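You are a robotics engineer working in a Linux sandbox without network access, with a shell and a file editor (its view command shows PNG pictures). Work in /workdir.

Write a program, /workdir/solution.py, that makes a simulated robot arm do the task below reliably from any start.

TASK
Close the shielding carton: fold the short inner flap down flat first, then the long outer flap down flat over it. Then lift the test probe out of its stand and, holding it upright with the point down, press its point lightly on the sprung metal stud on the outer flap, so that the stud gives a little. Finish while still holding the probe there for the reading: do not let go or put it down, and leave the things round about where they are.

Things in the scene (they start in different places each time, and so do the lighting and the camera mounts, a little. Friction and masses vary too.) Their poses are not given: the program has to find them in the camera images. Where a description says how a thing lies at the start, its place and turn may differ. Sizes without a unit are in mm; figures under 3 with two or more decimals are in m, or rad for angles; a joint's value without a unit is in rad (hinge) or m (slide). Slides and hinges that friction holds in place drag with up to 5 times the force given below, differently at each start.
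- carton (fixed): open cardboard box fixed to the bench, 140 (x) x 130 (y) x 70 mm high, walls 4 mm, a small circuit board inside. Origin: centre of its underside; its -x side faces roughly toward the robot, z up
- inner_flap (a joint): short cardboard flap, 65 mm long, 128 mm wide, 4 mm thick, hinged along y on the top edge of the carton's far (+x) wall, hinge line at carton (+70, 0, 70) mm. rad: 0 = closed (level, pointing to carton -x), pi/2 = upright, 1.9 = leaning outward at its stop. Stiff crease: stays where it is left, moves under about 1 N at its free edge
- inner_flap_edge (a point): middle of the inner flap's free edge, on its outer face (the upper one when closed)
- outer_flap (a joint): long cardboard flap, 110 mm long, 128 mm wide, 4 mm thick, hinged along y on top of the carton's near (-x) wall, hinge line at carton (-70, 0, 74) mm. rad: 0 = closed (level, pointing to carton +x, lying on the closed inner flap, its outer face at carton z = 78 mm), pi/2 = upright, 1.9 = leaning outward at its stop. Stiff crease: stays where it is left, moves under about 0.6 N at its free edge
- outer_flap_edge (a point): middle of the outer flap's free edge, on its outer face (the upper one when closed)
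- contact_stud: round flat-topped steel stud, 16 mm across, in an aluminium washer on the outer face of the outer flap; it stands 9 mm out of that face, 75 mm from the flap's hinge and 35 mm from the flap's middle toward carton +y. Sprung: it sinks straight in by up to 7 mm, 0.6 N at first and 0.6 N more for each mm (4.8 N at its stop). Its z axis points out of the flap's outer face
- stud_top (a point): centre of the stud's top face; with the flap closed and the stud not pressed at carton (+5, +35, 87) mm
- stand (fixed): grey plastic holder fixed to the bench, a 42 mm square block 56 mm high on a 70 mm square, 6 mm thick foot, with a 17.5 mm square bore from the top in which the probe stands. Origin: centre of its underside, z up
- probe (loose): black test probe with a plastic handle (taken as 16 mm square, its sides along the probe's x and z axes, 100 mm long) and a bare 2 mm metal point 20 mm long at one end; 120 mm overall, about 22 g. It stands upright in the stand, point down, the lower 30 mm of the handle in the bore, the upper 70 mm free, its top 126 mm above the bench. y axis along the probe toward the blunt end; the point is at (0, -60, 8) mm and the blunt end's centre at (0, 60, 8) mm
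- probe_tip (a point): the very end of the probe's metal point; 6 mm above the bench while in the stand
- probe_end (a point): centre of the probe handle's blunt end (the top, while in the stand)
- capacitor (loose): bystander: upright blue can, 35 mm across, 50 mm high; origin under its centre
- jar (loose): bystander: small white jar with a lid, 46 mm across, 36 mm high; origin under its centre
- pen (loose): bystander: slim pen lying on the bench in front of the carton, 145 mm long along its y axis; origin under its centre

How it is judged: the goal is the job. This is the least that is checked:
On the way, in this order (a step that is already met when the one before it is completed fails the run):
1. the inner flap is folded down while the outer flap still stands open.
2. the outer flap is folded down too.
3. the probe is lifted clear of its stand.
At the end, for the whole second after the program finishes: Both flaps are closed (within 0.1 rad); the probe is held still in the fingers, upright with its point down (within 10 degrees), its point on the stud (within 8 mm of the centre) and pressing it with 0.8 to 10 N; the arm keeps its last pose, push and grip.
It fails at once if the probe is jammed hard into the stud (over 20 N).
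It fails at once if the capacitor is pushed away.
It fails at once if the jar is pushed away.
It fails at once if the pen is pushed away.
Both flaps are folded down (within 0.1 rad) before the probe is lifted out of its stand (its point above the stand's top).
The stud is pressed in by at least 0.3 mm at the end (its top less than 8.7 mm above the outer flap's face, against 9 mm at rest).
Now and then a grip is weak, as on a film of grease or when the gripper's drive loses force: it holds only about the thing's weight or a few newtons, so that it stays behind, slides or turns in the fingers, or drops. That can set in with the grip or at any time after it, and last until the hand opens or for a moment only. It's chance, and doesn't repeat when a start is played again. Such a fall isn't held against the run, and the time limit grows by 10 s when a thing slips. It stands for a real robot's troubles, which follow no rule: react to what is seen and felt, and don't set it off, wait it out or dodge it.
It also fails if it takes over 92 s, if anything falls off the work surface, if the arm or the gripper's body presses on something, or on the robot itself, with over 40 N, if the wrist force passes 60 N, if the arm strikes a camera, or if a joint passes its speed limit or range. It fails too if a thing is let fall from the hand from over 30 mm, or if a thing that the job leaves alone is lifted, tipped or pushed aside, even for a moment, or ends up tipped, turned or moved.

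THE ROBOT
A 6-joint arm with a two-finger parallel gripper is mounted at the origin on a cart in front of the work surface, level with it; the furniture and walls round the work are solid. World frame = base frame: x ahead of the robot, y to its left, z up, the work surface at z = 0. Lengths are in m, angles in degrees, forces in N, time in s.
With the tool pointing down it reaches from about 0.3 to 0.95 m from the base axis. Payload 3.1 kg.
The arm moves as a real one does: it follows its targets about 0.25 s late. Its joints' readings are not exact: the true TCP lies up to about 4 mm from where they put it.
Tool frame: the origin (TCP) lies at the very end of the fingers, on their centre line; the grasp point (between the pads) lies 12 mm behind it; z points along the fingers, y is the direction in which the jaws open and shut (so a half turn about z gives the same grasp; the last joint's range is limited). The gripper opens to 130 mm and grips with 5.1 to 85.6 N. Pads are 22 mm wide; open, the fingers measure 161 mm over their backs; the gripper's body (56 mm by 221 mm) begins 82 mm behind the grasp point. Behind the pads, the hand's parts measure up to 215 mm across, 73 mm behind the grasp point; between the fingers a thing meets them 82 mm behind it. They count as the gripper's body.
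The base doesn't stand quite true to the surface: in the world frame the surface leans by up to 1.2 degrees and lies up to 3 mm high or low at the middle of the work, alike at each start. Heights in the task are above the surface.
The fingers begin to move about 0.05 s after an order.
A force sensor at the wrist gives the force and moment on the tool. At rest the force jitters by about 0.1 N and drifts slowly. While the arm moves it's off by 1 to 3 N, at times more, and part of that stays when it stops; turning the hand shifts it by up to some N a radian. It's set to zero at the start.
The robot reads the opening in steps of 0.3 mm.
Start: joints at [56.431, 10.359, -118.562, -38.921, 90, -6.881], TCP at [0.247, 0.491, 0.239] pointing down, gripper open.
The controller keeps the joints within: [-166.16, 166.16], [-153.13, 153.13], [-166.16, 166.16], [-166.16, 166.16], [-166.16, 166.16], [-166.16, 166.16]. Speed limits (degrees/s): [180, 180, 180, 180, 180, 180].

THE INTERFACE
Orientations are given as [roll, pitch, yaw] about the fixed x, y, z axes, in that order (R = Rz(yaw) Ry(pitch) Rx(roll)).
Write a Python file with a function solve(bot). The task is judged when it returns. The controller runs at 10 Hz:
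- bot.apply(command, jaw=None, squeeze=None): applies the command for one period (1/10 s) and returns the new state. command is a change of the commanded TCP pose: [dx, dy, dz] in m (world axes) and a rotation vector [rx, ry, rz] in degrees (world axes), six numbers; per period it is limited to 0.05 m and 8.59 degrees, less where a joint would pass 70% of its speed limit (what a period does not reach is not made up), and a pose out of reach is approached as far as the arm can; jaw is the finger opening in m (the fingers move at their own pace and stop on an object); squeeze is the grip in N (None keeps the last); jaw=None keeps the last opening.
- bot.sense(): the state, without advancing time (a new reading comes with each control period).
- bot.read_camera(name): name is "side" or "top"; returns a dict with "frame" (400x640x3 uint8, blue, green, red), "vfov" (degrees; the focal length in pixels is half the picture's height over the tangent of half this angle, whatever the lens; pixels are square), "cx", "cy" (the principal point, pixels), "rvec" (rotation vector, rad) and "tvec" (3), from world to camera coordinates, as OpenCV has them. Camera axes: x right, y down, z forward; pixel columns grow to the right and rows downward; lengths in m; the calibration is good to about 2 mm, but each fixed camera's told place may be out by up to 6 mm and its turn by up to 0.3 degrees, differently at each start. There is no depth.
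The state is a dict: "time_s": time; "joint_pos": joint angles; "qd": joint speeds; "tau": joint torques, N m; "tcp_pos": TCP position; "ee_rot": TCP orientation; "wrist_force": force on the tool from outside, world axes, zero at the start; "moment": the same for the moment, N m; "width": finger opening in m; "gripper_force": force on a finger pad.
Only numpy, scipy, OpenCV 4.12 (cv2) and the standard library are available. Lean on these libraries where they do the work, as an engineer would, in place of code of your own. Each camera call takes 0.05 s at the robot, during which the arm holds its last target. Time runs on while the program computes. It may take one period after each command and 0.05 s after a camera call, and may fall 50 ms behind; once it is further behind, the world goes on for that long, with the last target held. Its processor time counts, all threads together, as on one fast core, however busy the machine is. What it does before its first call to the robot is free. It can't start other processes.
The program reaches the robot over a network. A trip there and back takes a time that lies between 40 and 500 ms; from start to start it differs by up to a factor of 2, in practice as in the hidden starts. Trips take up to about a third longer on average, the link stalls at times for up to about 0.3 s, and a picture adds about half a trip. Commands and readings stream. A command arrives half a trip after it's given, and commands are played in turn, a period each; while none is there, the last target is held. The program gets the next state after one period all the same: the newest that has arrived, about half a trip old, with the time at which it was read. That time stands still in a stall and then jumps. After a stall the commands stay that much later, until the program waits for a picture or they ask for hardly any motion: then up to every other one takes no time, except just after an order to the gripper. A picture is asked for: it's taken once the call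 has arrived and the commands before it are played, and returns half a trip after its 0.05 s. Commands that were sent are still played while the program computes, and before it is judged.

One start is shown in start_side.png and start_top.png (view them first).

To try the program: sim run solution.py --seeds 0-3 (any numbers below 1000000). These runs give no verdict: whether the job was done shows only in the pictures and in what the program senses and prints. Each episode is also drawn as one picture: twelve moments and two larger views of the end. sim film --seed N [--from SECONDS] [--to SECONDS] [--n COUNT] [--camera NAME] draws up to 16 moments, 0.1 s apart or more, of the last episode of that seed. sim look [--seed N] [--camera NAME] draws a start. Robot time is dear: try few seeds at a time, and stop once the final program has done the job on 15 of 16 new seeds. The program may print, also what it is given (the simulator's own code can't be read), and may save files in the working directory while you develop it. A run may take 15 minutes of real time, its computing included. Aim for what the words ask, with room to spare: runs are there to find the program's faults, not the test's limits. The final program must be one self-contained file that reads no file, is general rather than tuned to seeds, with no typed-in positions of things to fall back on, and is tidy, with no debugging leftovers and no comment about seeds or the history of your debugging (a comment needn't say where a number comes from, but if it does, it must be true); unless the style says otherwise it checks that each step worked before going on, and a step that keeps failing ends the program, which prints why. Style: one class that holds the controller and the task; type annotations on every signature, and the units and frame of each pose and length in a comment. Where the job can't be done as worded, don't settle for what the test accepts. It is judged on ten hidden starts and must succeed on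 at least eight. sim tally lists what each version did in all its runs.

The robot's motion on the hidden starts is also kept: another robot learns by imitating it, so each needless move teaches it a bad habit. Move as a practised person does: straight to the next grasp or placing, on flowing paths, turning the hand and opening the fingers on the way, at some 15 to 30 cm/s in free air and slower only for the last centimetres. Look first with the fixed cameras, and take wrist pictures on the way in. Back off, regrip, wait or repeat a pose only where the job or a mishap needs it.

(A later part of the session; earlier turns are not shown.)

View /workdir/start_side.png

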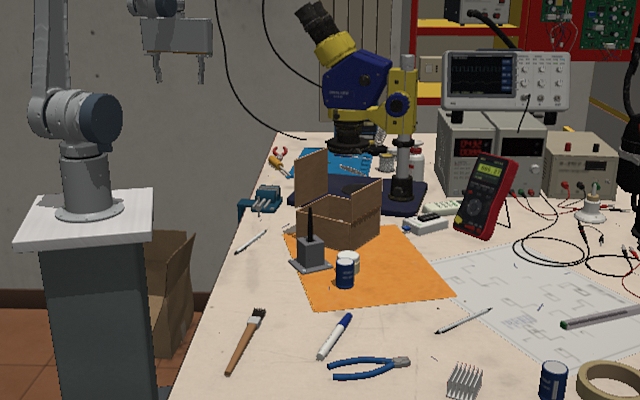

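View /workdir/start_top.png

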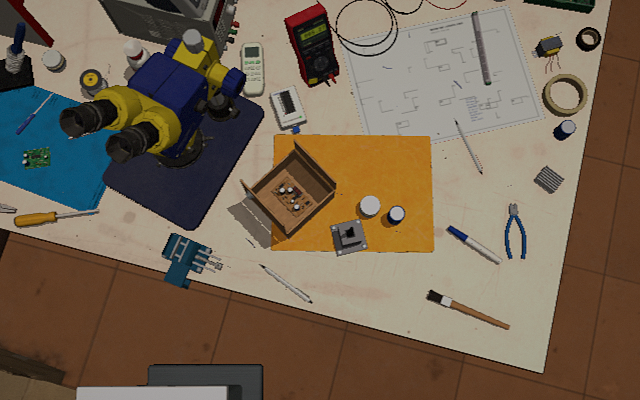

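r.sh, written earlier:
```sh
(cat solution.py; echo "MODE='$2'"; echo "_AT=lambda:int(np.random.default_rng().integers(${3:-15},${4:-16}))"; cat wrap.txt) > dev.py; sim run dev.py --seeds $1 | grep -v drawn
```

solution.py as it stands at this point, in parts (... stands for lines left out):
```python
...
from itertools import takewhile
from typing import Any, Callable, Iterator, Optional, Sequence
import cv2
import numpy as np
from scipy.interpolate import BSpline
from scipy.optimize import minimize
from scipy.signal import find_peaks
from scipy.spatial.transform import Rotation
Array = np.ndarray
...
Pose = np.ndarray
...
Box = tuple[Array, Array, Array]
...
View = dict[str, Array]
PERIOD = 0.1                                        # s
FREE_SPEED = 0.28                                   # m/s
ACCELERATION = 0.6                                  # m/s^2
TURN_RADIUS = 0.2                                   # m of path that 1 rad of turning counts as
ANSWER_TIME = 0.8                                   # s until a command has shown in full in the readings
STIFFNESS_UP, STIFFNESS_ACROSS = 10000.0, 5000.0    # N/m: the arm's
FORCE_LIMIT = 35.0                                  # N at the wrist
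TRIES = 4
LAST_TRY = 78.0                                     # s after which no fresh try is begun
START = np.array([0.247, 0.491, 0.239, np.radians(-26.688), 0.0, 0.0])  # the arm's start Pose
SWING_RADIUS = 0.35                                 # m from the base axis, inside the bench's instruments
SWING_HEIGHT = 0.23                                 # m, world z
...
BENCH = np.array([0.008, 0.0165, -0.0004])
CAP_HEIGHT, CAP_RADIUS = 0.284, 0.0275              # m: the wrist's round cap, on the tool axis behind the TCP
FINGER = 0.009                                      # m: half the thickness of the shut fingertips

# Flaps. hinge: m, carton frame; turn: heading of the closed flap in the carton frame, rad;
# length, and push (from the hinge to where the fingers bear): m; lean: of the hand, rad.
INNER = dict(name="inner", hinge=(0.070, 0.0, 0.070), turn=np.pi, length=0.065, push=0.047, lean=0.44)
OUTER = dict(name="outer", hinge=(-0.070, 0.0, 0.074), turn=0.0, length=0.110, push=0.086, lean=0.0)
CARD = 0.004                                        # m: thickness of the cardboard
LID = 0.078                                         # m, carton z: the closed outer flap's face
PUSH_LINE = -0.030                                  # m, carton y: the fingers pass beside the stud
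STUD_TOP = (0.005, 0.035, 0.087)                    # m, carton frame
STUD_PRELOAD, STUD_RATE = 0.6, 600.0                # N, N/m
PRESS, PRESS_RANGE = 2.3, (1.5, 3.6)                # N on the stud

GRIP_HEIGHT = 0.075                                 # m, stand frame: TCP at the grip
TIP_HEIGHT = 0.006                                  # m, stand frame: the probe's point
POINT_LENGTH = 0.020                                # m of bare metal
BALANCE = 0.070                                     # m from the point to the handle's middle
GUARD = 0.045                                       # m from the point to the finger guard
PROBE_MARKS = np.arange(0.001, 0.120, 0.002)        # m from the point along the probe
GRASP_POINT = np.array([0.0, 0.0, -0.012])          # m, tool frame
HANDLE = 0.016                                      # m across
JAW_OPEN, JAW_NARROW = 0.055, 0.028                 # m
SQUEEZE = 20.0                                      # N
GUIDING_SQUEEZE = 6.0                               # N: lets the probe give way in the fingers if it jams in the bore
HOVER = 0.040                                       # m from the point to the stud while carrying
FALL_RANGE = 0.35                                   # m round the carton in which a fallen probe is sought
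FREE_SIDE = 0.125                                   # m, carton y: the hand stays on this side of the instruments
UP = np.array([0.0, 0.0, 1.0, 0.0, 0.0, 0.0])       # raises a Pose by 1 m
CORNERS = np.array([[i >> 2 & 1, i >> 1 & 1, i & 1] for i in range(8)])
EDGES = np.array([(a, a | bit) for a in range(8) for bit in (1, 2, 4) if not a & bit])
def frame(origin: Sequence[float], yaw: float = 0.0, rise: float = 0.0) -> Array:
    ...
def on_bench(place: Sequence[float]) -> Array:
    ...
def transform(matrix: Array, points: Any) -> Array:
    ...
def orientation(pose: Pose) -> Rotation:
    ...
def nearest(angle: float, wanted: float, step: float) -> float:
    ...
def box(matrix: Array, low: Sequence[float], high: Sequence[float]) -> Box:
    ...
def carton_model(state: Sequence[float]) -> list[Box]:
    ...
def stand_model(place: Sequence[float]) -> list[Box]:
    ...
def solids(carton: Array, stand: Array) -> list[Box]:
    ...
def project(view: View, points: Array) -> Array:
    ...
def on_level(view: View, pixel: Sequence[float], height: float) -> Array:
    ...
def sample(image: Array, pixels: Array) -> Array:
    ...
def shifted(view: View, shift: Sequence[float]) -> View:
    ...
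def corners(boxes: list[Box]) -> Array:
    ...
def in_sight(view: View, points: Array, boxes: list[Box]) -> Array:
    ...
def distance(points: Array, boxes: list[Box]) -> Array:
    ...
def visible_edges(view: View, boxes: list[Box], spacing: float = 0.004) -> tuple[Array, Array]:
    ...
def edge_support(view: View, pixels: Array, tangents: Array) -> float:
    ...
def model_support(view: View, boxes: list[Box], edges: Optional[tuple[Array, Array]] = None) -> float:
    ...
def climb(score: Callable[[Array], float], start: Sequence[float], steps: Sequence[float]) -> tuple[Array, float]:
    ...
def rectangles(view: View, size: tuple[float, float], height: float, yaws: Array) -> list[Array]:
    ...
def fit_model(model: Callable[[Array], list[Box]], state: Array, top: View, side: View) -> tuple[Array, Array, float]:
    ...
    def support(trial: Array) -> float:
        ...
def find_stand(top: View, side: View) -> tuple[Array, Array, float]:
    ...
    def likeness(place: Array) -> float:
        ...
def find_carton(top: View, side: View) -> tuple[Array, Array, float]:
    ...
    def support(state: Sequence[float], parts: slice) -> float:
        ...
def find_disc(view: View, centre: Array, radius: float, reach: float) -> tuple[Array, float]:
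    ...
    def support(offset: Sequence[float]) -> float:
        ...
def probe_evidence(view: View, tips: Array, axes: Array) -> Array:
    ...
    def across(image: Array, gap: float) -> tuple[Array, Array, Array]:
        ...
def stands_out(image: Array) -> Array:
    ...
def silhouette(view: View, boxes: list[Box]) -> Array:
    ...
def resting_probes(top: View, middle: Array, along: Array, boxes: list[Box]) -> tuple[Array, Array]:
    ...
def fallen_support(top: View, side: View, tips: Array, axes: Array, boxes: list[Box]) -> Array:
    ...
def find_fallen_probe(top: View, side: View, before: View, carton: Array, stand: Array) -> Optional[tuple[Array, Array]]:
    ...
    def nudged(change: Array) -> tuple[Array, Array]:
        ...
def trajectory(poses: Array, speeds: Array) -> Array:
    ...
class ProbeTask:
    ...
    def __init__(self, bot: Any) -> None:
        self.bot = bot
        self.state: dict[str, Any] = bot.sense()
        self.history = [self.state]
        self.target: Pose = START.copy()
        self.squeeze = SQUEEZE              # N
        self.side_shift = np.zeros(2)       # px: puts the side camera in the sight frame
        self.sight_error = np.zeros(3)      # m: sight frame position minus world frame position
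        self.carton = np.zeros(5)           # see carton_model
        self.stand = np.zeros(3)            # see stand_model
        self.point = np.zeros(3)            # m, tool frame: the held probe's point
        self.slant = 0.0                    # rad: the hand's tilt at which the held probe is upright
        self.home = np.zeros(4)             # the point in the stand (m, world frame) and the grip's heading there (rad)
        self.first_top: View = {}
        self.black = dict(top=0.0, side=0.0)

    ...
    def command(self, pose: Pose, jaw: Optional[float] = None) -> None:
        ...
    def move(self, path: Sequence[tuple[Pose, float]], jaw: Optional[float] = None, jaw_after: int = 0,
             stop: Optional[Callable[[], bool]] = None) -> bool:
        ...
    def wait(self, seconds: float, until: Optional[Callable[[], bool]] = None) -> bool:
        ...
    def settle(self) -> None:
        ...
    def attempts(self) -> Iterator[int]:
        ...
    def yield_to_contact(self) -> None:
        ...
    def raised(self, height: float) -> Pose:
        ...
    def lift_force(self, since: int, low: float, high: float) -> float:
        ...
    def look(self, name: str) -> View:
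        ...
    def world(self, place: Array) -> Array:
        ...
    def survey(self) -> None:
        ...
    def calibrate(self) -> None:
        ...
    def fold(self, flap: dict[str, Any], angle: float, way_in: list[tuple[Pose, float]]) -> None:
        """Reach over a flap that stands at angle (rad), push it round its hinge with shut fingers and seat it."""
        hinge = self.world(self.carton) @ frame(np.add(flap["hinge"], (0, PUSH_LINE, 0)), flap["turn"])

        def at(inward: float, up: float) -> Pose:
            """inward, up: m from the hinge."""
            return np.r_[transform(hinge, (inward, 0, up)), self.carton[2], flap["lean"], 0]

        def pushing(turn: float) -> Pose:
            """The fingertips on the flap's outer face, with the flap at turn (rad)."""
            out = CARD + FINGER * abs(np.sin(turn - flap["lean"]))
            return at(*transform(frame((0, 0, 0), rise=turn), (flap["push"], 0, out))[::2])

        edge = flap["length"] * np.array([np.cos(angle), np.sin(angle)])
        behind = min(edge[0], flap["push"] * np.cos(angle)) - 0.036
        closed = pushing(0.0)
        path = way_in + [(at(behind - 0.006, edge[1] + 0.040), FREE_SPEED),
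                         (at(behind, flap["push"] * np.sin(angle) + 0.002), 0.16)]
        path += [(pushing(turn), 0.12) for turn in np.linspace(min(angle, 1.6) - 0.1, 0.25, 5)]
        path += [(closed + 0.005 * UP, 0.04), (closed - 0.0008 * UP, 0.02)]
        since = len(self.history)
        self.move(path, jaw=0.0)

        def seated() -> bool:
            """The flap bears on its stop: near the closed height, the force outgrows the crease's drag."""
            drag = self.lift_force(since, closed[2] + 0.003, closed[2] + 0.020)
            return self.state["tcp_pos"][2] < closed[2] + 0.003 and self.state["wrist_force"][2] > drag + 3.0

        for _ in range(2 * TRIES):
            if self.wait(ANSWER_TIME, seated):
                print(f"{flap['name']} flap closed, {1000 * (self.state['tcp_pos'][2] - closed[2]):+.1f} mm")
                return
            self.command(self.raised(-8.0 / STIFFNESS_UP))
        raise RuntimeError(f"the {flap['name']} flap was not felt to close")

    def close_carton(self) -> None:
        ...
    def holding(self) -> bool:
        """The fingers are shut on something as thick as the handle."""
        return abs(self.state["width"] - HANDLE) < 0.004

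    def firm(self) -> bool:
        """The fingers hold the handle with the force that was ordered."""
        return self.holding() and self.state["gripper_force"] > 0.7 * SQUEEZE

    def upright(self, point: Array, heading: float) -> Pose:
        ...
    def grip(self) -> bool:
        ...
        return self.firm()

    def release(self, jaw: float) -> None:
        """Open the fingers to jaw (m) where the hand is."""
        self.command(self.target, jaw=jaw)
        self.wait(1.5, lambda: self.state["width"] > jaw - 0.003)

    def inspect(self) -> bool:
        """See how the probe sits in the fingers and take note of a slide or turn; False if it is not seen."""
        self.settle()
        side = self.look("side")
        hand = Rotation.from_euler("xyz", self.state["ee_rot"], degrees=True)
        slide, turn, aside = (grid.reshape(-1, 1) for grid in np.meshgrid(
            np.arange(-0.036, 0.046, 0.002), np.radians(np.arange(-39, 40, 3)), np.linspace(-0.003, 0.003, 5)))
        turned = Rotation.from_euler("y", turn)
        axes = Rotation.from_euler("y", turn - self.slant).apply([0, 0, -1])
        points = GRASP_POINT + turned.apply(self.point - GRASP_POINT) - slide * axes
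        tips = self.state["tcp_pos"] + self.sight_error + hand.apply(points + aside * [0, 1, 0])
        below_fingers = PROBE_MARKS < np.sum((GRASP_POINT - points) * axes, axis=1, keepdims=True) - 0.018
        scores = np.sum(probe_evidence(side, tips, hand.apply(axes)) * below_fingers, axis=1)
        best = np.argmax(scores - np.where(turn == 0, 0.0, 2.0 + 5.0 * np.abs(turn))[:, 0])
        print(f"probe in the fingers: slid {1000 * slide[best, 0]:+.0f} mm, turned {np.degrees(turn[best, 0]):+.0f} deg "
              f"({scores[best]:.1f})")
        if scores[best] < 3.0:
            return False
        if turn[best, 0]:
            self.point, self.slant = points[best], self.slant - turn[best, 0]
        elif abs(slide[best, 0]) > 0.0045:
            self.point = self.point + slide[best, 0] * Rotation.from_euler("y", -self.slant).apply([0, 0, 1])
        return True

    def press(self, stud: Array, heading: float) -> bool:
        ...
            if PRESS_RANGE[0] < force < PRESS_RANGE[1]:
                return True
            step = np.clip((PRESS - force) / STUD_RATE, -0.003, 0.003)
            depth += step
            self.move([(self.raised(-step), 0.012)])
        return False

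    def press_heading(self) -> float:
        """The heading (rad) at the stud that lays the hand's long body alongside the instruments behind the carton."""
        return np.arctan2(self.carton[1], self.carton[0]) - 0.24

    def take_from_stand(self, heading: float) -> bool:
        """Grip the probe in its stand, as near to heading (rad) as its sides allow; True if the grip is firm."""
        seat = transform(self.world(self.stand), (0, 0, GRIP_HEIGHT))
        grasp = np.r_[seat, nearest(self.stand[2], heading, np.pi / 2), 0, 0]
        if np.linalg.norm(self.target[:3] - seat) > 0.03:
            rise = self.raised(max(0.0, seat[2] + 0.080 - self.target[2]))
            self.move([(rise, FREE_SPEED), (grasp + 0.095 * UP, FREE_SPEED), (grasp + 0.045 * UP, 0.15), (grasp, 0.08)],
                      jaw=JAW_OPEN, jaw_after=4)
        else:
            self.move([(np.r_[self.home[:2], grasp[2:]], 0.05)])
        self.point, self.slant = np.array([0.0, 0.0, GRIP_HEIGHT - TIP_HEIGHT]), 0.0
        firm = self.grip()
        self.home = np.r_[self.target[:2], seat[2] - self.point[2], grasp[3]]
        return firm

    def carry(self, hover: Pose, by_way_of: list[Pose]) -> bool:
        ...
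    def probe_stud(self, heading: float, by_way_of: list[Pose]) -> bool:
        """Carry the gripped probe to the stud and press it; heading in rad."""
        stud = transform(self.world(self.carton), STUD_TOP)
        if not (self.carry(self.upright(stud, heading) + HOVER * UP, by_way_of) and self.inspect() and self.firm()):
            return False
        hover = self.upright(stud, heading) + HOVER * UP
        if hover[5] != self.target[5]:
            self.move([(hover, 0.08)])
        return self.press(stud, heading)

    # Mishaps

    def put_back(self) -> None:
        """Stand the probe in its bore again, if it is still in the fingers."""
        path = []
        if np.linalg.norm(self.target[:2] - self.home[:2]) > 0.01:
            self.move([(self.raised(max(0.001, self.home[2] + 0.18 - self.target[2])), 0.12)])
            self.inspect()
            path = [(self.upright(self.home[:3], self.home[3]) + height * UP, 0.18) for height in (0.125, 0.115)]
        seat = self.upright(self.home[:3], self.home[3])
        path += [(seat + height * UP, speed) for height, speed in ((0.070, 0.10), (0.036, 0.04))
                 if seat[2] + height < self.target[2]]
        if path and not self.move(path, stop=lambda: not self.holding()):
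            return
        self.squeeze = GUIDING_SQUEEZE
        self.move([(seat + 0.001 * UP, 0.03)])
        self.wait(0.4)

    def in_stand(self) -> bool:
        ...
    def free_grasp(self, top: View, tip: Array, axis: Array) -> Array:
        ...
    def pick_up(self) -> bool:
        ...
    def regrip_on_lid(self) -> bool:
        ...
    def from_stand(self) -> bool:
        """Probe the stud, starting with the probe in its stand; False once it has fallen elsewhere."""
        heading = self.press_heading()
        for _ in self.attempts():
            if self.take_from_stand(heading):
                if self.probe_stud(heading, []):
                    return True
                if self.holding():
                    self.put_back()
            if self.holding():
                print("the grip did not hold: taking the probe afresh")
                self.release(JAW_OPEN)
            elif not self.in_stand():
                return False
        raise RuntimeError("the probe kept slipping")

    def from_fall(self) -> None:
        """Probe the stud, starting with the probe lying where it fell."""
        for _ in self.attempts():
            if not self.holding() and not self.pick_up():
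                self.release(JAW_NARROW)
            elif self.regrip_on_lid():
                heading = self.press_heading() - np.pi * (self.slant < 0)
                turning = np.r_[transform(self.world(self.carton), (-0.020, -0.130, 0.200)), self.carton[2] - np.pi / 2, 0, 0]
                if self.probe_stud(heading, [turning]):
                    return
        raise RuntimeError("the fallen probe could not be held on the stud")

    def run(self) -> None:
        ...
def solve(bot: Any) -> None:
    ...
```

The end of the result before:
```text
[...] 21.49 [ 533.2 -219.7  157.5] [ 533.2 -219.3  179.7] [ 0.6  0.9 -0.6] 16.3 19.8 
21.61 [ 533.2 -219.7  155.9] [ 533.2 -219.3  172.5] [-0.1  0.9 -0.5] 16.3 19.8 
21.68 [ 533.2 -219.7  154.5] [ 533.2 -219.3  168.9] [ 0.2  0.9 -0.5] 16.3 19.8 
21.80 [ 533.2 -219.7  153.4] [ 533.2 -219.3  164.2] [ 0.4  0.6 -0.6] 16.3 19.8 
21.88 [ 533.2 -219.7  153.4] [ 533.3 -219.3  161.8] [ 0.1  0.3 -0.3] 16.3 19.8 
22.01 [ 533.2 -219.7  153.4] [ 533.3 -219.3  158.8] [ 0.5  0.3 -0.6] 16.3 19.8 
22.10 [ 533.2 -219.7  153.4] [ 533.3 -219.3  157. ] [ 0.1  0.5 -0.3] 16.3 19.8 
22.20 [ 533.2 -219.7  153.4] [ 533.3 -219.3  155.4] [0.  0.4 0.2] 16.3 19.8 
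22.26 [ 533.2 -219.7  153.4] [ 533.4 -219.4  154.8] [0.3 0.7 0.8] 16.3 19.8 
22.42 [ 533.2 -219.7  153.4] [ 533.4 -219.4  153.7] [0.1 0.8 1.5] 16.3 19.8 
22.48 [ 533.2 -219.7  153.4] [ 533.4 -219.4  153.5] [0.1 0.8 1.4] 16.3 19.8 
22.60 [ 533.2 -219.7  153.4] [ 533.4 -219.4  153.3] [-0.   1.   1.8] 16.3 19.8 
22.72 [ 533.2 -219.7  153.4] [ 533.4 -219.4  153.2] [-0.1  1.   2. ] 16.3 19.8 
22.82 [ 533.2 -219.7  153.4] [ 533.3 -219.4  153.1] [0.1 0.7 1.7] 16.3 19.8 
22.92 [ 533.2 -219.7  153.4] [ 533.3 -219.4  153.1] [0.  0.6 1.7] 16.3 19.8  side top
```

```bash
cd /workdir; python3 - <<'E'
s=open('solution.py').read()
def rep(a,b):
    global s
    assert a in s,a
    s=s.replace(a,b)
rep("PRESS, PRESS_RANGE = 2.3, (1.5, 3.6)","PRESS, PRESS_RANGE = 2.6, (1.5, 3.8)")
rep('''        return abs(self.state["width"] - HANDLE) < 0.004''','''        return 0.7 * HANDLE < self.state["width"] < 1.5 * HANDLE''')
rep('''        """The fingers hold the handle with the force that was ordered."""
        return self.holding() and self.state''','''        """The fingers hold the handle squarely, with the force that was ordered."""
        return abs(self.state["width"] - HANDLE) < 0.002 and self.state''')
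a=s.index('    def inspect(');b=s.index('    def press_heading')
s=s[:a]+'''    def inspect(self, doubt: float) -> tuple[float, float]:
        """See how far the probe has slid out (m) and turned (rad) in the fingers, and allow for it from now on.

        A turn is believed only if it gains more evidence than doubt. Both are NaN if the probe is not seen.
        """
        self.settle()
        side = self.look("side")
        hand = Rotation.from_euler("xyz", self.state["ee_rot"], degrees=True)
        slides, turns, asides = (grid.reshape(-1, 1) for grid in np.meshgrid(
            np.arange(-0.036, 0.047, 0.002), np.radians(np.arange(-39, 40, 3)), np.linspace(-0.003, 0.003, 5)))
        axes = Rotation.from_euler("y", turns - self.slant).apply([0, 0, -1])
        points = GRASP_POINT + Rotation.from_euler("y", turns).apply(self.point - GRASP_POINT) - slides * axes
        tips = self.state["tcp_pos"] + self.sight_error + hand.apply(points + asides * [0, 1, 0])
        below_fingers = PROBE_MARKS < np.sum((GRASP_POINT - points) * axes, axis=1, keepdims=True) - 0.018
        scores = np.sum(probe_evidence(side, tips, hand.apply(axes)) * below_fingers, axis=1)
        best = np.argmax(scores - np.where(turns == 0, 0.0, doubt + 5.0 * np.abs(turns))[:, 0])
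        slide, turn = slides[best, 0], turns[best, 0]
        print(f"probe in the fingers: slid {1000 * slide:+.0f} mm, turned {np.degrees(turn):+.0f} deg ({scores[best]:.1f})")
        if scores[best] < 2.0:
            return np.nan, np.nan
        if turn == 0 and abs(slide) < 0.005:
            return 0.0, 0.0
        self.point, self.slant = points[best], self.slant - turn
        return slide, turn

    def press(self, touch: Pose, depth: float) -> bool:
        """Lower the hand by depth (m) past the pose in which the point touches the stud, then adjust by feel.

        True once the stud's spring pushes back lightly and the grip is still firm.
        """
        since = len(self.history) - 1
        if not self.move([(touch + 0.016 * UP, 0.08), (touch + 0.005 * UP, 0.02), (touch - depth * UP, 0.012)],
                         stop=lambda: not self.firm()):
            return False
        self.settle()
        free = self.lift_force(since, touch[2] + 0.004, np.inf)
        for _ in range(TRIES + 1):
            if self.wait(ANSWER_TIME + 0.1, lambda: not self.firm()):
                return False
            force = np.mean([reading["wrist_force"][2] for reading in self.history[-4:]]) - free
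            print(f"{force:.1f} N on the stud, {1000 * (touch[2] - self.target[2]):.1f} mm down")
            if PRESS_RANGE[0] < force < PRESS_RANGE[1]:
                return True
            self.move([(self.raised(np.clip((force - PRESS) / STUD_RATE, -0.0025, 0.0025)), 0.012)])
        return False

'''+s[b:]
a=s.index('        stud = transform(self.world(self.carton), STUD_TOP)\n        if not (self.carry');b=s.index('    # Mishaps')
s=s[:a]+'''        stud = transform(self.world(self.carton), STUD_TOP)
        if not self.carry(self.upright(stud, heading) + HOVER * UP, by_way_of):
            return False
        slide, turn = self.inspect(doubt=4.0)
        # A probe that sits high in the fingers was not seated when it was taken, and may be askew.
        self.askew = not (slide > -0.012 and turn == 0)
        if self.askew or not self.firm():
            return False
        known_length = slide == 0 and self.slant == 0
        return self.press(self.upright(stud, heading), (PRESS - STUD_PRELOAD) / STUD_RATE if known_length else 0.0)

'''+s[b:]
rep("            self.inspect()\n","            self.inspect(doubt=2.0)\n")
rep('''        seat = self.upright(self.home[:3], self.home[3])
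''','''        seat = self.upright(self.home[:3], self.home[3])
        seat[2] = max(seat[2], self.home[2] + 0.060)    # the fingers stay above the stand
''')
rep('''        self.first_top: View = {}
        self.black = dict(top=0.0, side=0.0)
''','''        self.askew = False                  # the probe was last seen out of true in the fingers
        self.first_top: View = {}           # the top picture at the start
        self.black = dict(top=0.0, side=0.0)  # see View
''')
rep('''            if self.take_from_stand(heading):
''','''            # Shutting on the other two sides straightens a probe that is askew.
            quarter_turn = np.pi / 2 * np.sign(heading - self.home[3])
            if self.take_from_stand(self.home[3] + quarter_turn if self.askew else heading):
''')
rep('''        else:
            self.move([(np.r_[self.home[:2], grasp[2:]], 0.05)])
''','''        else:
            self.move([(np.r_[self.home[:2], grasp[2:]], 0.15)])
''')
rep('''        for _ in self.attempts():
            if not self.holding() and not self.pick_up():
                self.release(JAW_NARROW)
            elif self.regrip_on_lid():
''','''        for attempt in self.attempts():
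            if (attempt == 0 or not self.holding()) and not self.pick_up():
                self.release(JAW_NARROW)
            elif self.regrip_on_lid():
''')
rep('''            drag = self.lift_force(since, closed[2] + 0.003, closed[2] + 0.020)
            return self.state["tcp_pos"][2] < closed[2] + 0.003 and self.state["wrist_force"][2] > drag + 3.0''','''            drag = min(self.lift_force(since, closed[2] + 0.003, closed[2] + 0.025), CREASE_DRAG)
            return self.state["tcp_pos"][2] < closed[2] + 0.003 and self.state["wrist_force"][2] > drag + 3.0''')
rep("LID = 0.078 ","CREASE_DRAG = 9.0                                   # N at the fingers, at most\nLID = 0.078 ")
rep("        for _ in range(2 * TRIES):\n            if self.wait(ANSWER_TIME, seated):","        for _ in range(TRIES + 1):\n            if self.wait(ANSWER_TIME, seated):")
open('solution.py','w').write(s)
E
sed -n '/^class ProbeTask/,$p' solution.py; bash r.sh 22-25
```

```text
class ProbeTask:
    """The arm's controller and the task's steps. A step that keeps failing raises RuntimeError."""

    def __init__(self, bot: Any) -> None:
        self.bot = bot
        self.state: dict[str, Any] = bot.sense()
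        self.history = [self.state]
        self.target: Pose = START.copy()
        self.squeeze = SQUEEZE              # N
        self.side_shift = np.zeros(2)       # px: puts the side camera in the sight frame
        self.sight_error = np.zeros(3)      # m: sight frame position minus world frame position
        self.carton = np.zeros(5)           # see carton_model
        self.stand = np.zeros(3)            # see stand_model
        self.point = np.zeros(3)            # m, tool frame: the held probe's point
        self.slant = 0.0                    # rad: the hand's tilt at which the held probe is upright
        self.home = np.zeros(4)             # the point in the stand (m, world frame) and the grip's heading there (rad)
        self.askew = False                  # the probe was last seen out of true in the fingers
        self.first_top: View = {}           # the top picture at the start
        self.black = dict(top=0.0, side=0.0)  # see View

    # Control

    def command(self, pose: Pose, jaw: Optional[float] = None) -> None:
        """Send one period's command; jaw is an opening (m)."""
        turn = (orientation(pose) * orientation(self.target).inv()).as_rotvec(degrees=True)
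        self.state = self.bot.apply([*(pose[:3] - self.target[:3]), *turn], jaw=jaw, squeeze=self.squeeze)
        self.target = np.array(pose)
        self.history.append(self.state)

    def move(self, path: Sequence[tuple[Pose, float]], jaw: Optional[float] = None, jaw_after: int = 0,
             stop: Optional[Callable[[], bool]] = None) -> bool:
        """Flow along (pose, speed in m/s) pairs, ordering jaw (m) after some periods; False if stop() cut it short."""
        poses = np.array([self.target] + [pose for pose, _ in path])
        speeds = np.array([path[0][1]] + [speed for _, speed in path])
        for tick, pose in enumerate(trajectory(poses, speeds)):
            self.command(pose, jaw if tick == jaw_after else None)
            if np.linalg.norm(self.state["wrist_force"]) > FORCE_LIMIT:
                self.yield_to_contact()
                raise RuntimeError("the hand ran into something")
            if stop and stop():
                return False
        return True

    def wait(self, seconds: float, until: Optional[Callable[[], bool]] = None) -> bool:
        """Hold the target for a time; True as soon as until() is met."""
        end = self.state["time_s"] + seconds - PERIOD / 2
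        while not (until and until()):
            if self.state["time_s"] >= end:
                return False
            self.command(self.target)
        return True

    def settle(self) -> None:
        """Let the arm catch up with its target."""
        self.wait(1.5, lambda: np.linalg.norm(self.state["tcp_pos"] - self.target[:3]) < 0.005)

    def attempts(self) -> Iterator[int]:
        """Count the tries at a long step, for as long as there is time for one."""
        return takewhile(lambda _: self.state["time_s"] < LAST_TRY, range(TRIES + 1))

    def yield_to_contact(self) -> None:
        """Draw the target back to where the arm is."""
        while np.linalg.norm(gap := self.state["tcp_pos"] - self.target[:3]) > 0.04:
            self.command(self.target + np.r_[0.04 * gap / np.linalg.norm(gap), 0, 0, 0])
        self.command(np.r_[self.state["tcp_pos"], self.target[3:]])

    def raised(self, height: float) -> Pose:
        """The target pose, higher by height (m)."""
        return self.target + height * UP

    def lift_force(self, since: int, low: float, high: float) -> float:
        """Median upward force (N) in the readings from index since on with the TCP between two world heights (m)."""
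        readings = self.history[since:]
        forces = [reading["wrist_force"][2] for reading in readings if low < reading["tcp_pos"][2] < high]
        return float(np.median(forces)) if forces else np.inf

    # Sight

    def look(self, name: str) -> View:
        """Take a picture."""
        shot = self.bot.read_camera(name)
        self.state = self.bot.sense()
        focal = len(shot["frame"]) / 2 / np.tan(np.radians(shot["vfov"]) / 2)
        lens = np.array([[focal, 0, shot["cx"]], [0, focal, shot["cy"]], [0, 0, 1]])
        rotation = Rotation.from_rotvec(shot["rvec"]).as_matrix()
        image = np.sqrt(shot["frame"].astype(np.float32) + 4)
        gx, gy = cv2.Scharr(image, -1, 1, 0) / 32, cv2.Scharr(image, -1, 0, 1) / 32
        tensor = cv2.merge([cv2.transform(part, np.ones((1, 3))) for part in (gx * gx, gx * gy, gy * gy)])
        view = dict(image=image, light=np.maximum.reduce(cv2.split(image)), white=np.minimum.reduce(cv2.split(image)),
                    black=self.black[name], tensor=tensor,
                    P=lens @ np.c_[rotation, shot["tvec"]], eye=-rotation.T @ shot["tvec"])
        return shifted(view, self.side_shift) if name == "side" else view

    def world(self, place: Array) -> Array:
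        """4x4 frame, in the world frame, of a thing seen at place (x, y in m, sight frame; yaw)."""
        return on_bench(place[:3] - self.sight_error)

    def survey(self) -> None:
        """Find the carton, its flaps and the stand."""
        for _ in range(TRIES):
            top, side = self.look("top"), self.look("side")
            self.stand, shift, stand_support = find_stand(top, side)
            self.carton, extra, carton_support = find_carton(top, shifted(side, shift))
            side = shifted(side, shift + extra)
            print(f"carton {self.carton.round(4)} ({carton_support:.2f}), stand {self.stand.round(4)} ({stand_support:.2f})")
            if min(carton_support, stand_support) > 0.36:
                self.side_shift, self.first_top = shift + extra, top
                handle = [box(on_bench(self.stand), (-3, -3, 60), (3, 3, 90))]
                for name, view in (("top", top), ("side", side)):
                    self.black[name] = np.percentile(view["light"][silhouette(view, handle)], 35)
                return
        raise RuntimeError("the carton or the stand was not found in the pictures")

    def calibrate(self) -> None:
        """Measure the top camera's error on the wrist's cap, with the hand upright and at rest."""
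        for _ in range(TRIES):
            top = self.look("top")
            axis = Rotation.from_euler("xyz", self.state["ee_rot"], degrees=True).apply([0, 0, 1])
            offset, support = find_disc(top, self.state["tcp_pos"] - CAP_HEIGHT * axis, CAP_RADIUS, 0.018)
            print(f"top camera off by {(1000 * offset).round(1)} mm ({support:.2f})")
            if support > 0.35:
                # The share of the error that is a turn of the camera grows on the way down to the bench.
                self.sight_error = np.r_[1.12 * offset, 0.0]
                return
        raise RuntimeError("the wrist was not found in the top picture")

    # Flaps

    def fold(self, flap: dict[str, Any], angle: float, way_in: list[tuple[Pose, float]]) -> None:
        """Reach over a flap that stands at angle (rad), push it round its hinge with shut fingers and seat it."""
        hinge = self.world(self.carton) @ frame(np.add(flap["hinge"], (0, PUSH_LINE, 0)), flap["turn"])

        def at(inward: float, up: float) -> Pose:
            """inward, up: m from the hinge."""
            return np.r_[transform(hinge, (inward, 0, up)), self.carton[2], flap["lean"], 0]

        def pushing(turn: float) -> Pose:
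            """The fingertips on the flap's outer face, with the flap at turn (rad)."""
            out = CARD + FINGER * abs(np.sin(turn - flap["lean"]))
            return at(*transform(frame((0, 0, 0), rise=turn), (flap["push"], 0, out))[::2])

        edge = flap["length"] * np.array([np.cos(angle), np.sin(angle)])
        behind = min(edge[0], flap["push"] * np.cos(angle)) - 0.036
        closed = pushing(0.0)
        path = way_in + [(at(behind - 0.006, edge[1] + 0.040), FREE_SPEED),
                         (at(behind, flap["push"] * np.sin(angle) + 0.002), 0.16)]
        path += [(pushing(turn), 0.12) for turn in np.linspace(min(angle, 1.6) - 0.1, 0.25, 5)]
        path += [(closed + 0.005 * UP, 0.04), (closed - 0.0008 * UP, 0.02)]
        since = len(self.history)
        self.move(path, jaw=0.0)

        def seated() -> bool:
            """The flap bears on its stop: near the closed height, the force outgrows the crease's drag."""
            drag = min(self.lift_force(since, closed[2] + 0.003, closed[2] + 0.025), CREASE_DRAG)
            return self.state["tcp_pos"][2] < closed[2] + 0.003 and self.state["wrist_force"][2] > drag + 3.0

        for _ in range(TRIES + 1):
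            if self.wait(ANSWER_TIME, seated):
                print(f"{flap['name']} flap closed, {1000 * (self.state['tcp_pos'][2] - closed[2]):+.1f} mm")
                return
            self.command(self.raised(-8.0 / STIFFNESS_UP))
        raise RuntimeError(f"the {flap['name']} flap was not felt to close")

    def close_carton(self) -> None:
        """Swing round to the carton and fold both flaps."""
        base, heading = self.world(self.carton), self.carton[2]
        over = transform(base, (-0.070, PUSH_LINE, SWING_HEIGHT))
        bearings = np.linspace(np.arctan2(START[1], START[0]), np.arctan2(over[1], over[0]), 5)[2:4]
        swing = [np.r_[SWING_RADIUS * np.cos(bearing), SWING_RADIUS * np.sin(bearing), SWING_HEIGHT, heading, 0, 0]
                 for bearing in bearings]
        self.fold(INNER, self.carton[3], [(pose, FREE_SPEED) for pose in swing + [np.r_[over, heading, 0.2, 0]]])
        rise = [np.r_[transform(base, (0.025, PUSH_LINE, 0.140)), heading, INNER["lean"], 0],
                np.r_[transform(base, (-0.010, PUSH_LINE, 0.220)), heading, 0.2, 0]]
        self.fold(OUTER, self.carton[4], [(pose, FREE_SPEED) for pose in rise])

    # Probe

    def holding(self) -> bool:
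        """The fingers are shut on something as thick as the handle."""
        return 0.7 * HANDLE < self.state["width"] < 1.5 * HANDLE

    def firm(self) -> bool:
        """The fingers hold the handle squarely, with the force that was ordered."""
        return abs(self.state["width"] - HANDLE) < 0.002 and self.state["gripper_force"] > 0.7 * SQUEEZE

    def upright(self, point: Array, heading: float) -> Pose:
        """The pose that holds the probe upright with its point at point (m, world frame); heading in rad."""
        pose = np.r_[0, 0, 0, heading, 0, self.slant]
        return pose + np.r_[point - orientation(pose).apply(self.point), 0, 0, 0]

    def grip(self) -> bool:
        """Shut the fingers on the probe and centre the hand on it by feel; True if the grip is firm."""
        self.squeeze = SQUEEZE
        self.wait(0.3)
        self.command(self.target, jaw=0.0)
        free = np.median([reading["wrist_force"] for reading in self.history[-3:]], axis=0)
        self.wait(1.5, lambda: self.state["gripper_force"] > 1.0 or self.state["width"] < HANDLE / 2)
        self.wait(PERIOD)
        across = np.array([np.cos(self.target[3]), np.sin(self.target[3]), 0.0])
        for _ in range(TRIES):
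            push = (self.state["wrist_force"] - free) @ across
            print(f"grip: {1000 * self.state['width']:.1f} mm, {self.state['gripper_force']:.1f} N, {push:+.1f} N sideways")
            if abs(push) > 2.5:
                self.command(self.target + np.r_[across * (push / STIFFNESS_ACROSS + 0.0004 * np.sign(push)), 0, 0, 0])
            if abs(push) < 12.0:
                break
            self.wait(ANSWER_TIME)
        return self.firm()

    def release(self, jaw: float) -> None:
        """Open the fingers to jaw (m) where the hand is."""
        self.command(self.target, jaw=jaw)
        self.wait(1.5, lambda: self.state["width"] > jaw - 0.003)

    def inspect(self, doubt: float) -> tuple[float, float]:
        """See how far the probe has slid out (m) and turned (rad) in the fingers, and allow for it from now on.

        A turn is believed only if it gains more evidence than doubt. Both are NaN if the probe is not seen.
        """
        self.settle()
        side = self.look("side")
        hand = Rotation.from_euler("xyz", self.state["ee_rot"], degrees=True)
        slides, turns, asides = (grid.reshape(-1, 1) for grid in np.meshgrid(
            np.arange(-0.036, 0.047, 0.002), np.radians(np.arange(-39, 40, 3)), np.linspace(-0.003, 0.003, 5)))
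        axes = Rotation.from_euler("y", turns - self.slant).apply([0, 0, -1])
        points = GRASP_POINT + Rotation.from_euler("y", turns).apply(self.point - GRASP_POINT) - slides * axes
        tips = self.state["tcp_pos"] + self.sight_error + hand.apply(points + asides * [0, 1, 0])
        below_fingers = PROBE_MARKS < np.sum((GRASP_POINT - points) * axes, axis=1, keepdims=True) - 0.018
        scores = np.sum(probe_evidence(side, tips, hand.apply(axes)) * below_fingers, axis=1)
        best = np.argmax(scores - np.where(turns == 0, 0.0, doubt + 5.0 * np.abs(turns))[:, 0])
        slide, turn = slides[best, 0], turns[best, 0]
        print(f"probe in the fingers: slid {1000 * slide:+.0f} mm, turned {np.degrees(turn):+.0f} deg ({scores[best]:.1f})")
        if scores[best] < 2.0:
            return np.nan, np.nan
        if turn == 0 and abs(slide) < 0.005:
            return 0.0, 0.0
        self.point, self.slant = points[best], self.slant - turn
        return slide, turn

    def press(self, touch: Pose, depth: float) -> bool:
        """Lower the hand by depth (m) past the pose in which the point touches the stud, then adjust by feel.

        True once the stud's spring pushes back lightly and the grip is still firm.
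        """
        since = len(self.history) - 1
        if not self.move([(touch + 0.016 * UP, 0.08), (touch + 0.005 * UP, 0.02), (touch - depth * UP, 0.012)],
                         stop=lambda: not self.firm()):
            return False
        self.settle()
        free = self.lift_force(since, touch[2] + 0.004, np.inf)
        for _ in range(TRIES + 1):
            if self.wait(ANSWER_TIME + 0.1, lambda: not self.firm()):
                return False
            force = np.mean([reading["wrist_force"][2] for reading in self.history[-4:]]) - free
            print(f"{force:.1f} N on the stud, {1000 * (touch[2] - self.target[2]):.1f} mm down")
            if PRESS_RANGE[0] < force < PRESS_RANGE[1]:
                return True
            self.move([(self.raised(np.clip((force - PRESS) / STUD_RATE, -0.0025, 0.0025)), 0.012)])
        return False

    def press_heading(self) -> float:
        """The heading (rad) at the stud that lays the hand's long body alongside the instruments behind the carton."""
        return np.arctan2(self.carton[1], self.carton[0]) - 0.24

    def take_from_stand(self, heading: float) -> bool:
        """Grip the probe in its stand, as near to heading (rad) as its sides allow; True if the grip is firm."""
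        seat = transform(self.world(self.stand), (0, 0, GRIP_HEIGHT))
        grasp = np.r_[seat, nearest(self.stand[2], heading, np.pi / 2), 0, 0]
        if np.linalg.norm(self.target[:3] - seat) > 0.03:
            rise = self.raised(max(0.0, seat[2] + 0.080 - self.target[2]))
            self.move([(rise, FREE_SPEED), (grasp + 0.095 * UP, FREE_SPEED), (grasp + 0.045 * UP, 0.15), (grasp, 0.08)],
                      jaw=JAW_OPEN, jaw_after=4)
        else:
            self.move([(np.r_[self.home[:2], grasp[2:]], 0.15)])
        self.point, self.slant = np.array([0.0, 0.0, GRIP_HEIGHT - TIP_HEIGHT]), 0.0
        firm = self.grip()
        self.home = np.r_[self.target[:2], seat[2] - self.point[2], grasp[3]]
        return firm

    def carry(self, hover: Pose, by_way_of: list[Pose]) -> bool:
        """Lift the probe straight up and bring it to the hover pose; False if the grip weakens on the way."""
        path = [(self.raised(0.025), 0.05), (self.raised(0.06), 0.15)]
        path += [(pose, 0.2) for pose in by_way_of] or [(self.raised(0.135), FREE_SPEED)]
        return self.move(path + [(hover, FREE_SPEED)], stop=lambda: not self.firm())

    def probe_stud(self, heading: float, by_way_of: list[Pose]) -> bool:
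        """Carry the gripped probe to the stud and press it; heading in rad."""
        stud = transform(self.world(self.carton), STUD_TOP)
        if not self.carry(self.upright(stud, heading) + HOVER * UP, by_way_of):
            return False
        slide, turn = self.inspect(doubt=4.0)
        # A probe that sits high in the fingers was not seated when it was taken, and may be askew.
        self.askew = not (slide > -0.012 and turn == 0)
        if self.askew or not self.firm():
            return False
        known_length = slide == 0 and self.slant == 0
        return self.press(self.upright(stud, heading), (PRESS - STUD_PRELOAD) / STUD_RATE if known_length else 0.0)

    # Mishaps

    def put_back(self) -> None:
        """Stand the probe in its bore again, if it is still in the fingers."""
        path = []
        if np.linalg.norm(self.target[:2] - self.home[:2]) > 0.01:
            self.move([(self.raised(max(0.001, self.home[2] + 0.18 - self.target[2])), 0.12)])
            self.inspect(doubt=2.0)
            path = [(self.upright(self.home[:3], self.home[3]) + height * UP, 0.18) for height in (0.125, 0.115)]
        seat = self.upright(self.home[:3], self.home[3])
        seat[2] = max(seat[2], self.home[2] + 0.060)    # the fingers stay above the stand
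        path += [(seat + height * UP, speed) for height, speed in ((0.070, 0.10), (0.036, 0.04))
                 if seat[2] + height < self.target[2]]
        if path and not self.move(path, stop=lambda: not self.holding()):
            return
        self.squeeze = GUIDING_SQUEEZE
        self.move([(seat + 0.001 * UP, 0.03)])
        self.wait(0.4)

    def in_stand(self) -> bool:
        """Raise the empty hand and see whether the probe is in its stand."""
        self.move([(self.raised(max(0.001, self.home[2] + 0.19 - self.target[2])), 0.2)], jaw=JAW_OPEN)
        self.settle()
        side, base = self.look("side"), on_bench(self.stand)
        axes = np.array([[x, 0.0, 1.0] for x in np.arange(-0.1, 0.11, 0.02)])
        tips = transform(base, (0, 0, 0.040)) - (0.040 - TIP_HEIGHT) * axes
        return probe_evidence(side, tips, axes)[:, PROBE_MARKS > 0.056].mean(axis=1).max() > 0.1

    def free_grasp(self, top: View, tip: Array, axis: Array) -> Array:
        """Where along a lying probe (point in m, sight frame; unit axis) the fingers have room, in m, sight frame."""
        clutter = np.minimum(*(np.maximum(np.abs(stands_out(view["light"])), np.abs(stands_out(view["white"])))
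                               for view in (top, self.first_top))) > 1.5
        normal = np.cross(axis, (0, 0, 1)) / np.hypot(*axis[:2])
        level = np.cross((0, 0, 1), normal)
        fingers = np.array([a * level + side * b * normal for a in np.linspace(-0.013, 0.013, 8)
                            for b in np.linspace(0.012, 0.029, 6) for side in (-1, 1)])
        body = np.array([a * level + b * normal for a in (-0.028, 0.028) for b in (-0.11, 0.11)])
        for along in sorted(np.arange(0.035, 0.111, 0.005), key=lambda length: abs(length - BALANCE)):
            spot = tip + along * axis
            beneath = project(top, (spot + fingers) * (1, 1, 0))
            if (distance(spot + fingers, solids(self.carton, self.stand)).min() > 0.005
                    and (spot[2] > 0.058 or sample(np.float32(clutter), beneath[None]).mean() < 0.08)
                    and transform(np.linalg.inv(on_bench(self.carton)), spot + body)[:, 1].max() < FREE_SIDE):
                return spot
        raise RuntimeError("the probe fell where the fingers have no room to take it")

    def pick_up(self) -> bool:
        """Draw the hand out of the top camera's way, find the fallen probe and grip it from above."""
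        bearing = np.arctan2(self.carton[1], self.carton[0]) + 0.25
        aside = np.r_[SWING_RADIUS * np.cos(bearing), SWING_RADIUS * np.sin(bearing), SWING_HEIGHT,
                      nearest(bearing - np.pi / 2, self.target[3], np.pi), 0, 0]
        self.move([(self.raised(max(0.001, 0.18 - self.target[2])), 0.2), (aside, FREE_SPEED)], jaw=JAW_NARROW)
        for _ in range(TRIES):
            self.wait(0.4)
            top = self.look("top")
            if found := find_fallen_probe(top, self.look("side"), self.first_top, self.carton, self.stand):
                break
        else:
            raise RuntimeError("the probe fell and is not seen near the carton")
        tip, axis = found
        if axis[2] < -0.45:
            raise RuntimeError("the probe fell with its point up, where the hand cannot take it")
        spot = self.free_grasp(top, tip, axis) - self.sight_error
        print(f"the probe lies at {spot.round(3)}, sloping {np.degrees(np.arcsin(axis[2])):.0f} deg")
        blunt = np.arctan2(axis[1], axis[0])
        grasp = np.r_[spot - (0, 0, 0.004 - 0.005 * abs(axis[2])), nearest(blunt - np.pi / 2, bearing - np.pi / 2, np.pi), 0, 0]
        self.move([(np.r_[grasp[:2], 0.19, grasp[3:]], FREE_SPEED), (np.r_[grasp[:2], 0.14, grasp[3:]], 0.15),
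                   (grasp + 0.020 * UP, 0.06), (grasp, 0.03)])
        self.point = orientation(grasp).inv().apply(tip - self.sight_error - grasp[:3]) * (1, 0, 1)
        self.slant = -np.sign(self.point[0]) * np.arccos(axis[2])
        return self.grip()

    def regrip_on_lid(self) -> bool:
        """Lay the probe on the carton and take it at a slant at which the arm can hold it upright; True if firmly."""
        side, base = np.sign(self.slant), self.world(self.carton)
        heading = self.carton[2] - np.pi * (side > 0)
        tip = transform(base, (-0.038, 0.060, LID + HANDLE / 2))
        laid = np.r_[0, 0, 0, heading, 0, self.slant - side * np.pi / 2]
        laid[:3] = tip - orientation(laid).apply(self.point) + (0, 0, 0.0015)
        path = [(laid + 0.015 * UP, 0.06), (laid, 0.03)]
        if np.linalg.norm(laid - self.target) > 0.01:
            over = np.r_[transform(base, (-0.038, -0.100, 0.165)), (self.target[3:] + laid[3:]) / 2]
            path = [(self.raised(0.03), 0.08), (self.raised(max(0.04, 0.17 - self.target[2])), 0.2),
                    (over, 0.2), (laid + 0.07 * UP, 0.2)] + path
            if not self.move(path, stop=lambda: not self.holding()):
                return False
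            self.wait(0.4)
        self.release(JAW_NARROW)
        grasp = np.r_[transform(base, (-0.038, -0.020, LID + 0.010)), heading, 0, -side * np.pi / 4]
        if abs(grasp[5] - laid[5]) > 0.1:
            self.move([((laid + grasp) / 2 + 0.015 * UP, 0.15), (grasp, 0.06)])
        else:
            self.move([(grasp, 0.03)])
        self.point, self.slant = orientation(grasp).inv().apply(tip - grasp[:3]) * (1, 0, 1), side * np.pi / 4
        return self.grip()

    # The job

    def from_stand(self) -> bool:
        """Probe the stud, starting with the probe in its stand; False once it has fallen elsewhere."""
        heading = self.press_heading()
        for _ in self.attempts():
            # Shutting on the other two sides straightens a probe that is askew.
            quarter_turn = np.pi / 2 * np.sign(heading - self.home[3])
            if self.take_from_stand(self.home[3] + quarter_turn if self.askew else heading):
                if self.probe_stud(heading, []):
                    return True
                if self.holding():
                    self.put_back()
            if self.holding():
                print("the grip did not hold: taking the probe afresh")
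                self.release(JAW_OPEN)
            elif not self.in_stand():
                return False
        raise RuntimeError("the probe kept slipping")

    def from_fall(self) -> None:
        """Probe the stud, starting with the probe lying where it fell."""
        for attempt in self.attempts():
            if (attempt == 0 or not self.holding()) and not self.pick_up():
                self.release(JAW_NARROW)
            elif self.regrip_on_lid():
                heading = self.press_heading() - np.pi * (self.slant < 0)
                turning = np.r_[transform(self.world(self.carton), (-0.020, -0.130, 0.200)), self.carton[2] - np.pi / 2, 0, 0]
                if self.probe_stud(heading, [turning]):
                    return
        raise RuntimeError("the fallen probe could not be held on the stud")

    def run(self) -> None:
        """Do the whole job."""
        self.survey()
        self.close_carton()
        self.calibrate()
        if not self.from_stand():
            print("the probe has fallen")
            self.from_fall()
        print("done: the probe is held on the stud")


def solve(bot: Any) -> None:
    """Entry point."""
    cv2.setNumThreads(1)
    try:
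        ProbeTask(bot).run()
    except RuntimeError as error:
        print(f"stopped: {error}")
seed 22: ran (13.77 s, 0.61 s of it while the program computed)
  peaks (forces smoothed over 0.04 s; joint_speed as a share of its limit): {'wrist_N': 10.93, 'joint_speed': 0.35}
  printed:
    carton [ 0.5219 -0.343  -0.4623  1.7827  1.5924] (0.51), stand [ 0.4484 -0.4806  1.0838] (0.53)
    stopped: the inner flap was not felt to close
    log 5219_4806 t=11.4
seed 23: ran (40.03 s, 0.75 s of it while the program computed)
  peaks (forces smoothed over 0.04 s; joint_speed as a share of its limit): {'wrist_N': 8.84, 'joint_speed': 0.35}
  printed:
    carton [ 0.5219 -0.3326 -0.5707  1.7823  1.4483] (0.49), stand [ 0.4638 -0.4776  0.5856] (0.41)
    inner flap closed, -0.3 mm
    outer flap closed, -0.4 mm
    top camera off by [ 2.3 -3.7] mm (0.57)
    grip: 16.3 mm, 20.0 N, -0.8 N sideways
    probe in the fingers: slid +0 mm, turned +0 deg (12.8)
    5.5 N on the stud, 3.3 mm down
    5.9 N on the stud, 0.8 mm down
    0.0 N on the stud, -1.7 mm down
    0.9 N on the stud, 0.8 mm down
    5.1 N on the stud, 3.3 mm down
    probe in the fingers: slid +0 mm, turned +0 deg (14.4)
    the grip did not hold: taking the probe afresh
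    grip: 16.3 mm, 19.9 N, +1.2 N sideways
    probe in the fingers: slid +0 mm, turned +0 deg (13.6)
    2.3 N on the stud, 3.3 mm down
    done: the probe is held on the stud
    log 5219_4776 t=37.9
seed 24: ran (41.08 s, 0.72 s of it while the program computed)
  peaks (forces smoothed over 0.04 s; joint_speed as a share of its limit): {'wrist_N': 9.73, 'joint_speed': 0.33}
  printed:
    carton [ 0.5068 -0.3364 -0.4628  1.4457  1.6756] (0.54), stand [ 0.4564 -0.4872  0.5721] (0.53)
    inner flap closed, -0.1 mm
    outer flap closed, -0.3 mm
    top camera off by [-3.6  8.1] mm (0.64)
    grip: 16.3 mm, 20.0 N, -0.6 N sideways
    probe in the fingers: slid +0 mm, turned +0 deg (14.3)
    4.5 N on the stud, 3.3 mm down
    5.8 N on the stud, 0.8 mm down
    0.1 N on the stud, -1.7 mm down
    0.6 N on the stud, 0.8 mm down
    4.3 N on the stud, 3.3 mm down
    probe in the fingers: slid +0 mm, turned +0 deg (14.4)
    the grip did not hold: taking the probe afresh
    grip: 16.3 mm, 20.0 N, +0.4 N sideways
    probe in the fingers: slid -2 mm, turned +0 deg (13.7)
    2.5 N on the stud, 3.3 mm down
    done: the probe is held on the stud
    log 5068_4872 t=38.8
seed 25: ran (23.88 s, 0.72 s of it while the program computed)
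  peaks (forces smoothed over 0.04 s; joint_speed as a share of its limit): {'wrist_N': 11.53, 'joint_speed': 0.33}
  printed:
    carton [ 0.4892 -0.3582 -0.3867  1.6076  1.5048] (0.46), stand [ 0.4586 -0.5118  0.6871] (0.43)
    inner flap closed, -0.1 mm
    outer flap closed, -0.2 mm
    top camera off by [-3.4 -0.7] mm (0.56)
    grip: 16.3 mm, 20.0 N, -1.0 N sideways
    probe in the fingers: slid +2 mm, turned +0 deg (13.5)
    5.1 N on the stud, 3.3 mm down
    3.0 N on the stud, 0.8 mm down
    done: the probe is held on the stud
    log 4892_5118 t=21.7
4 run
```

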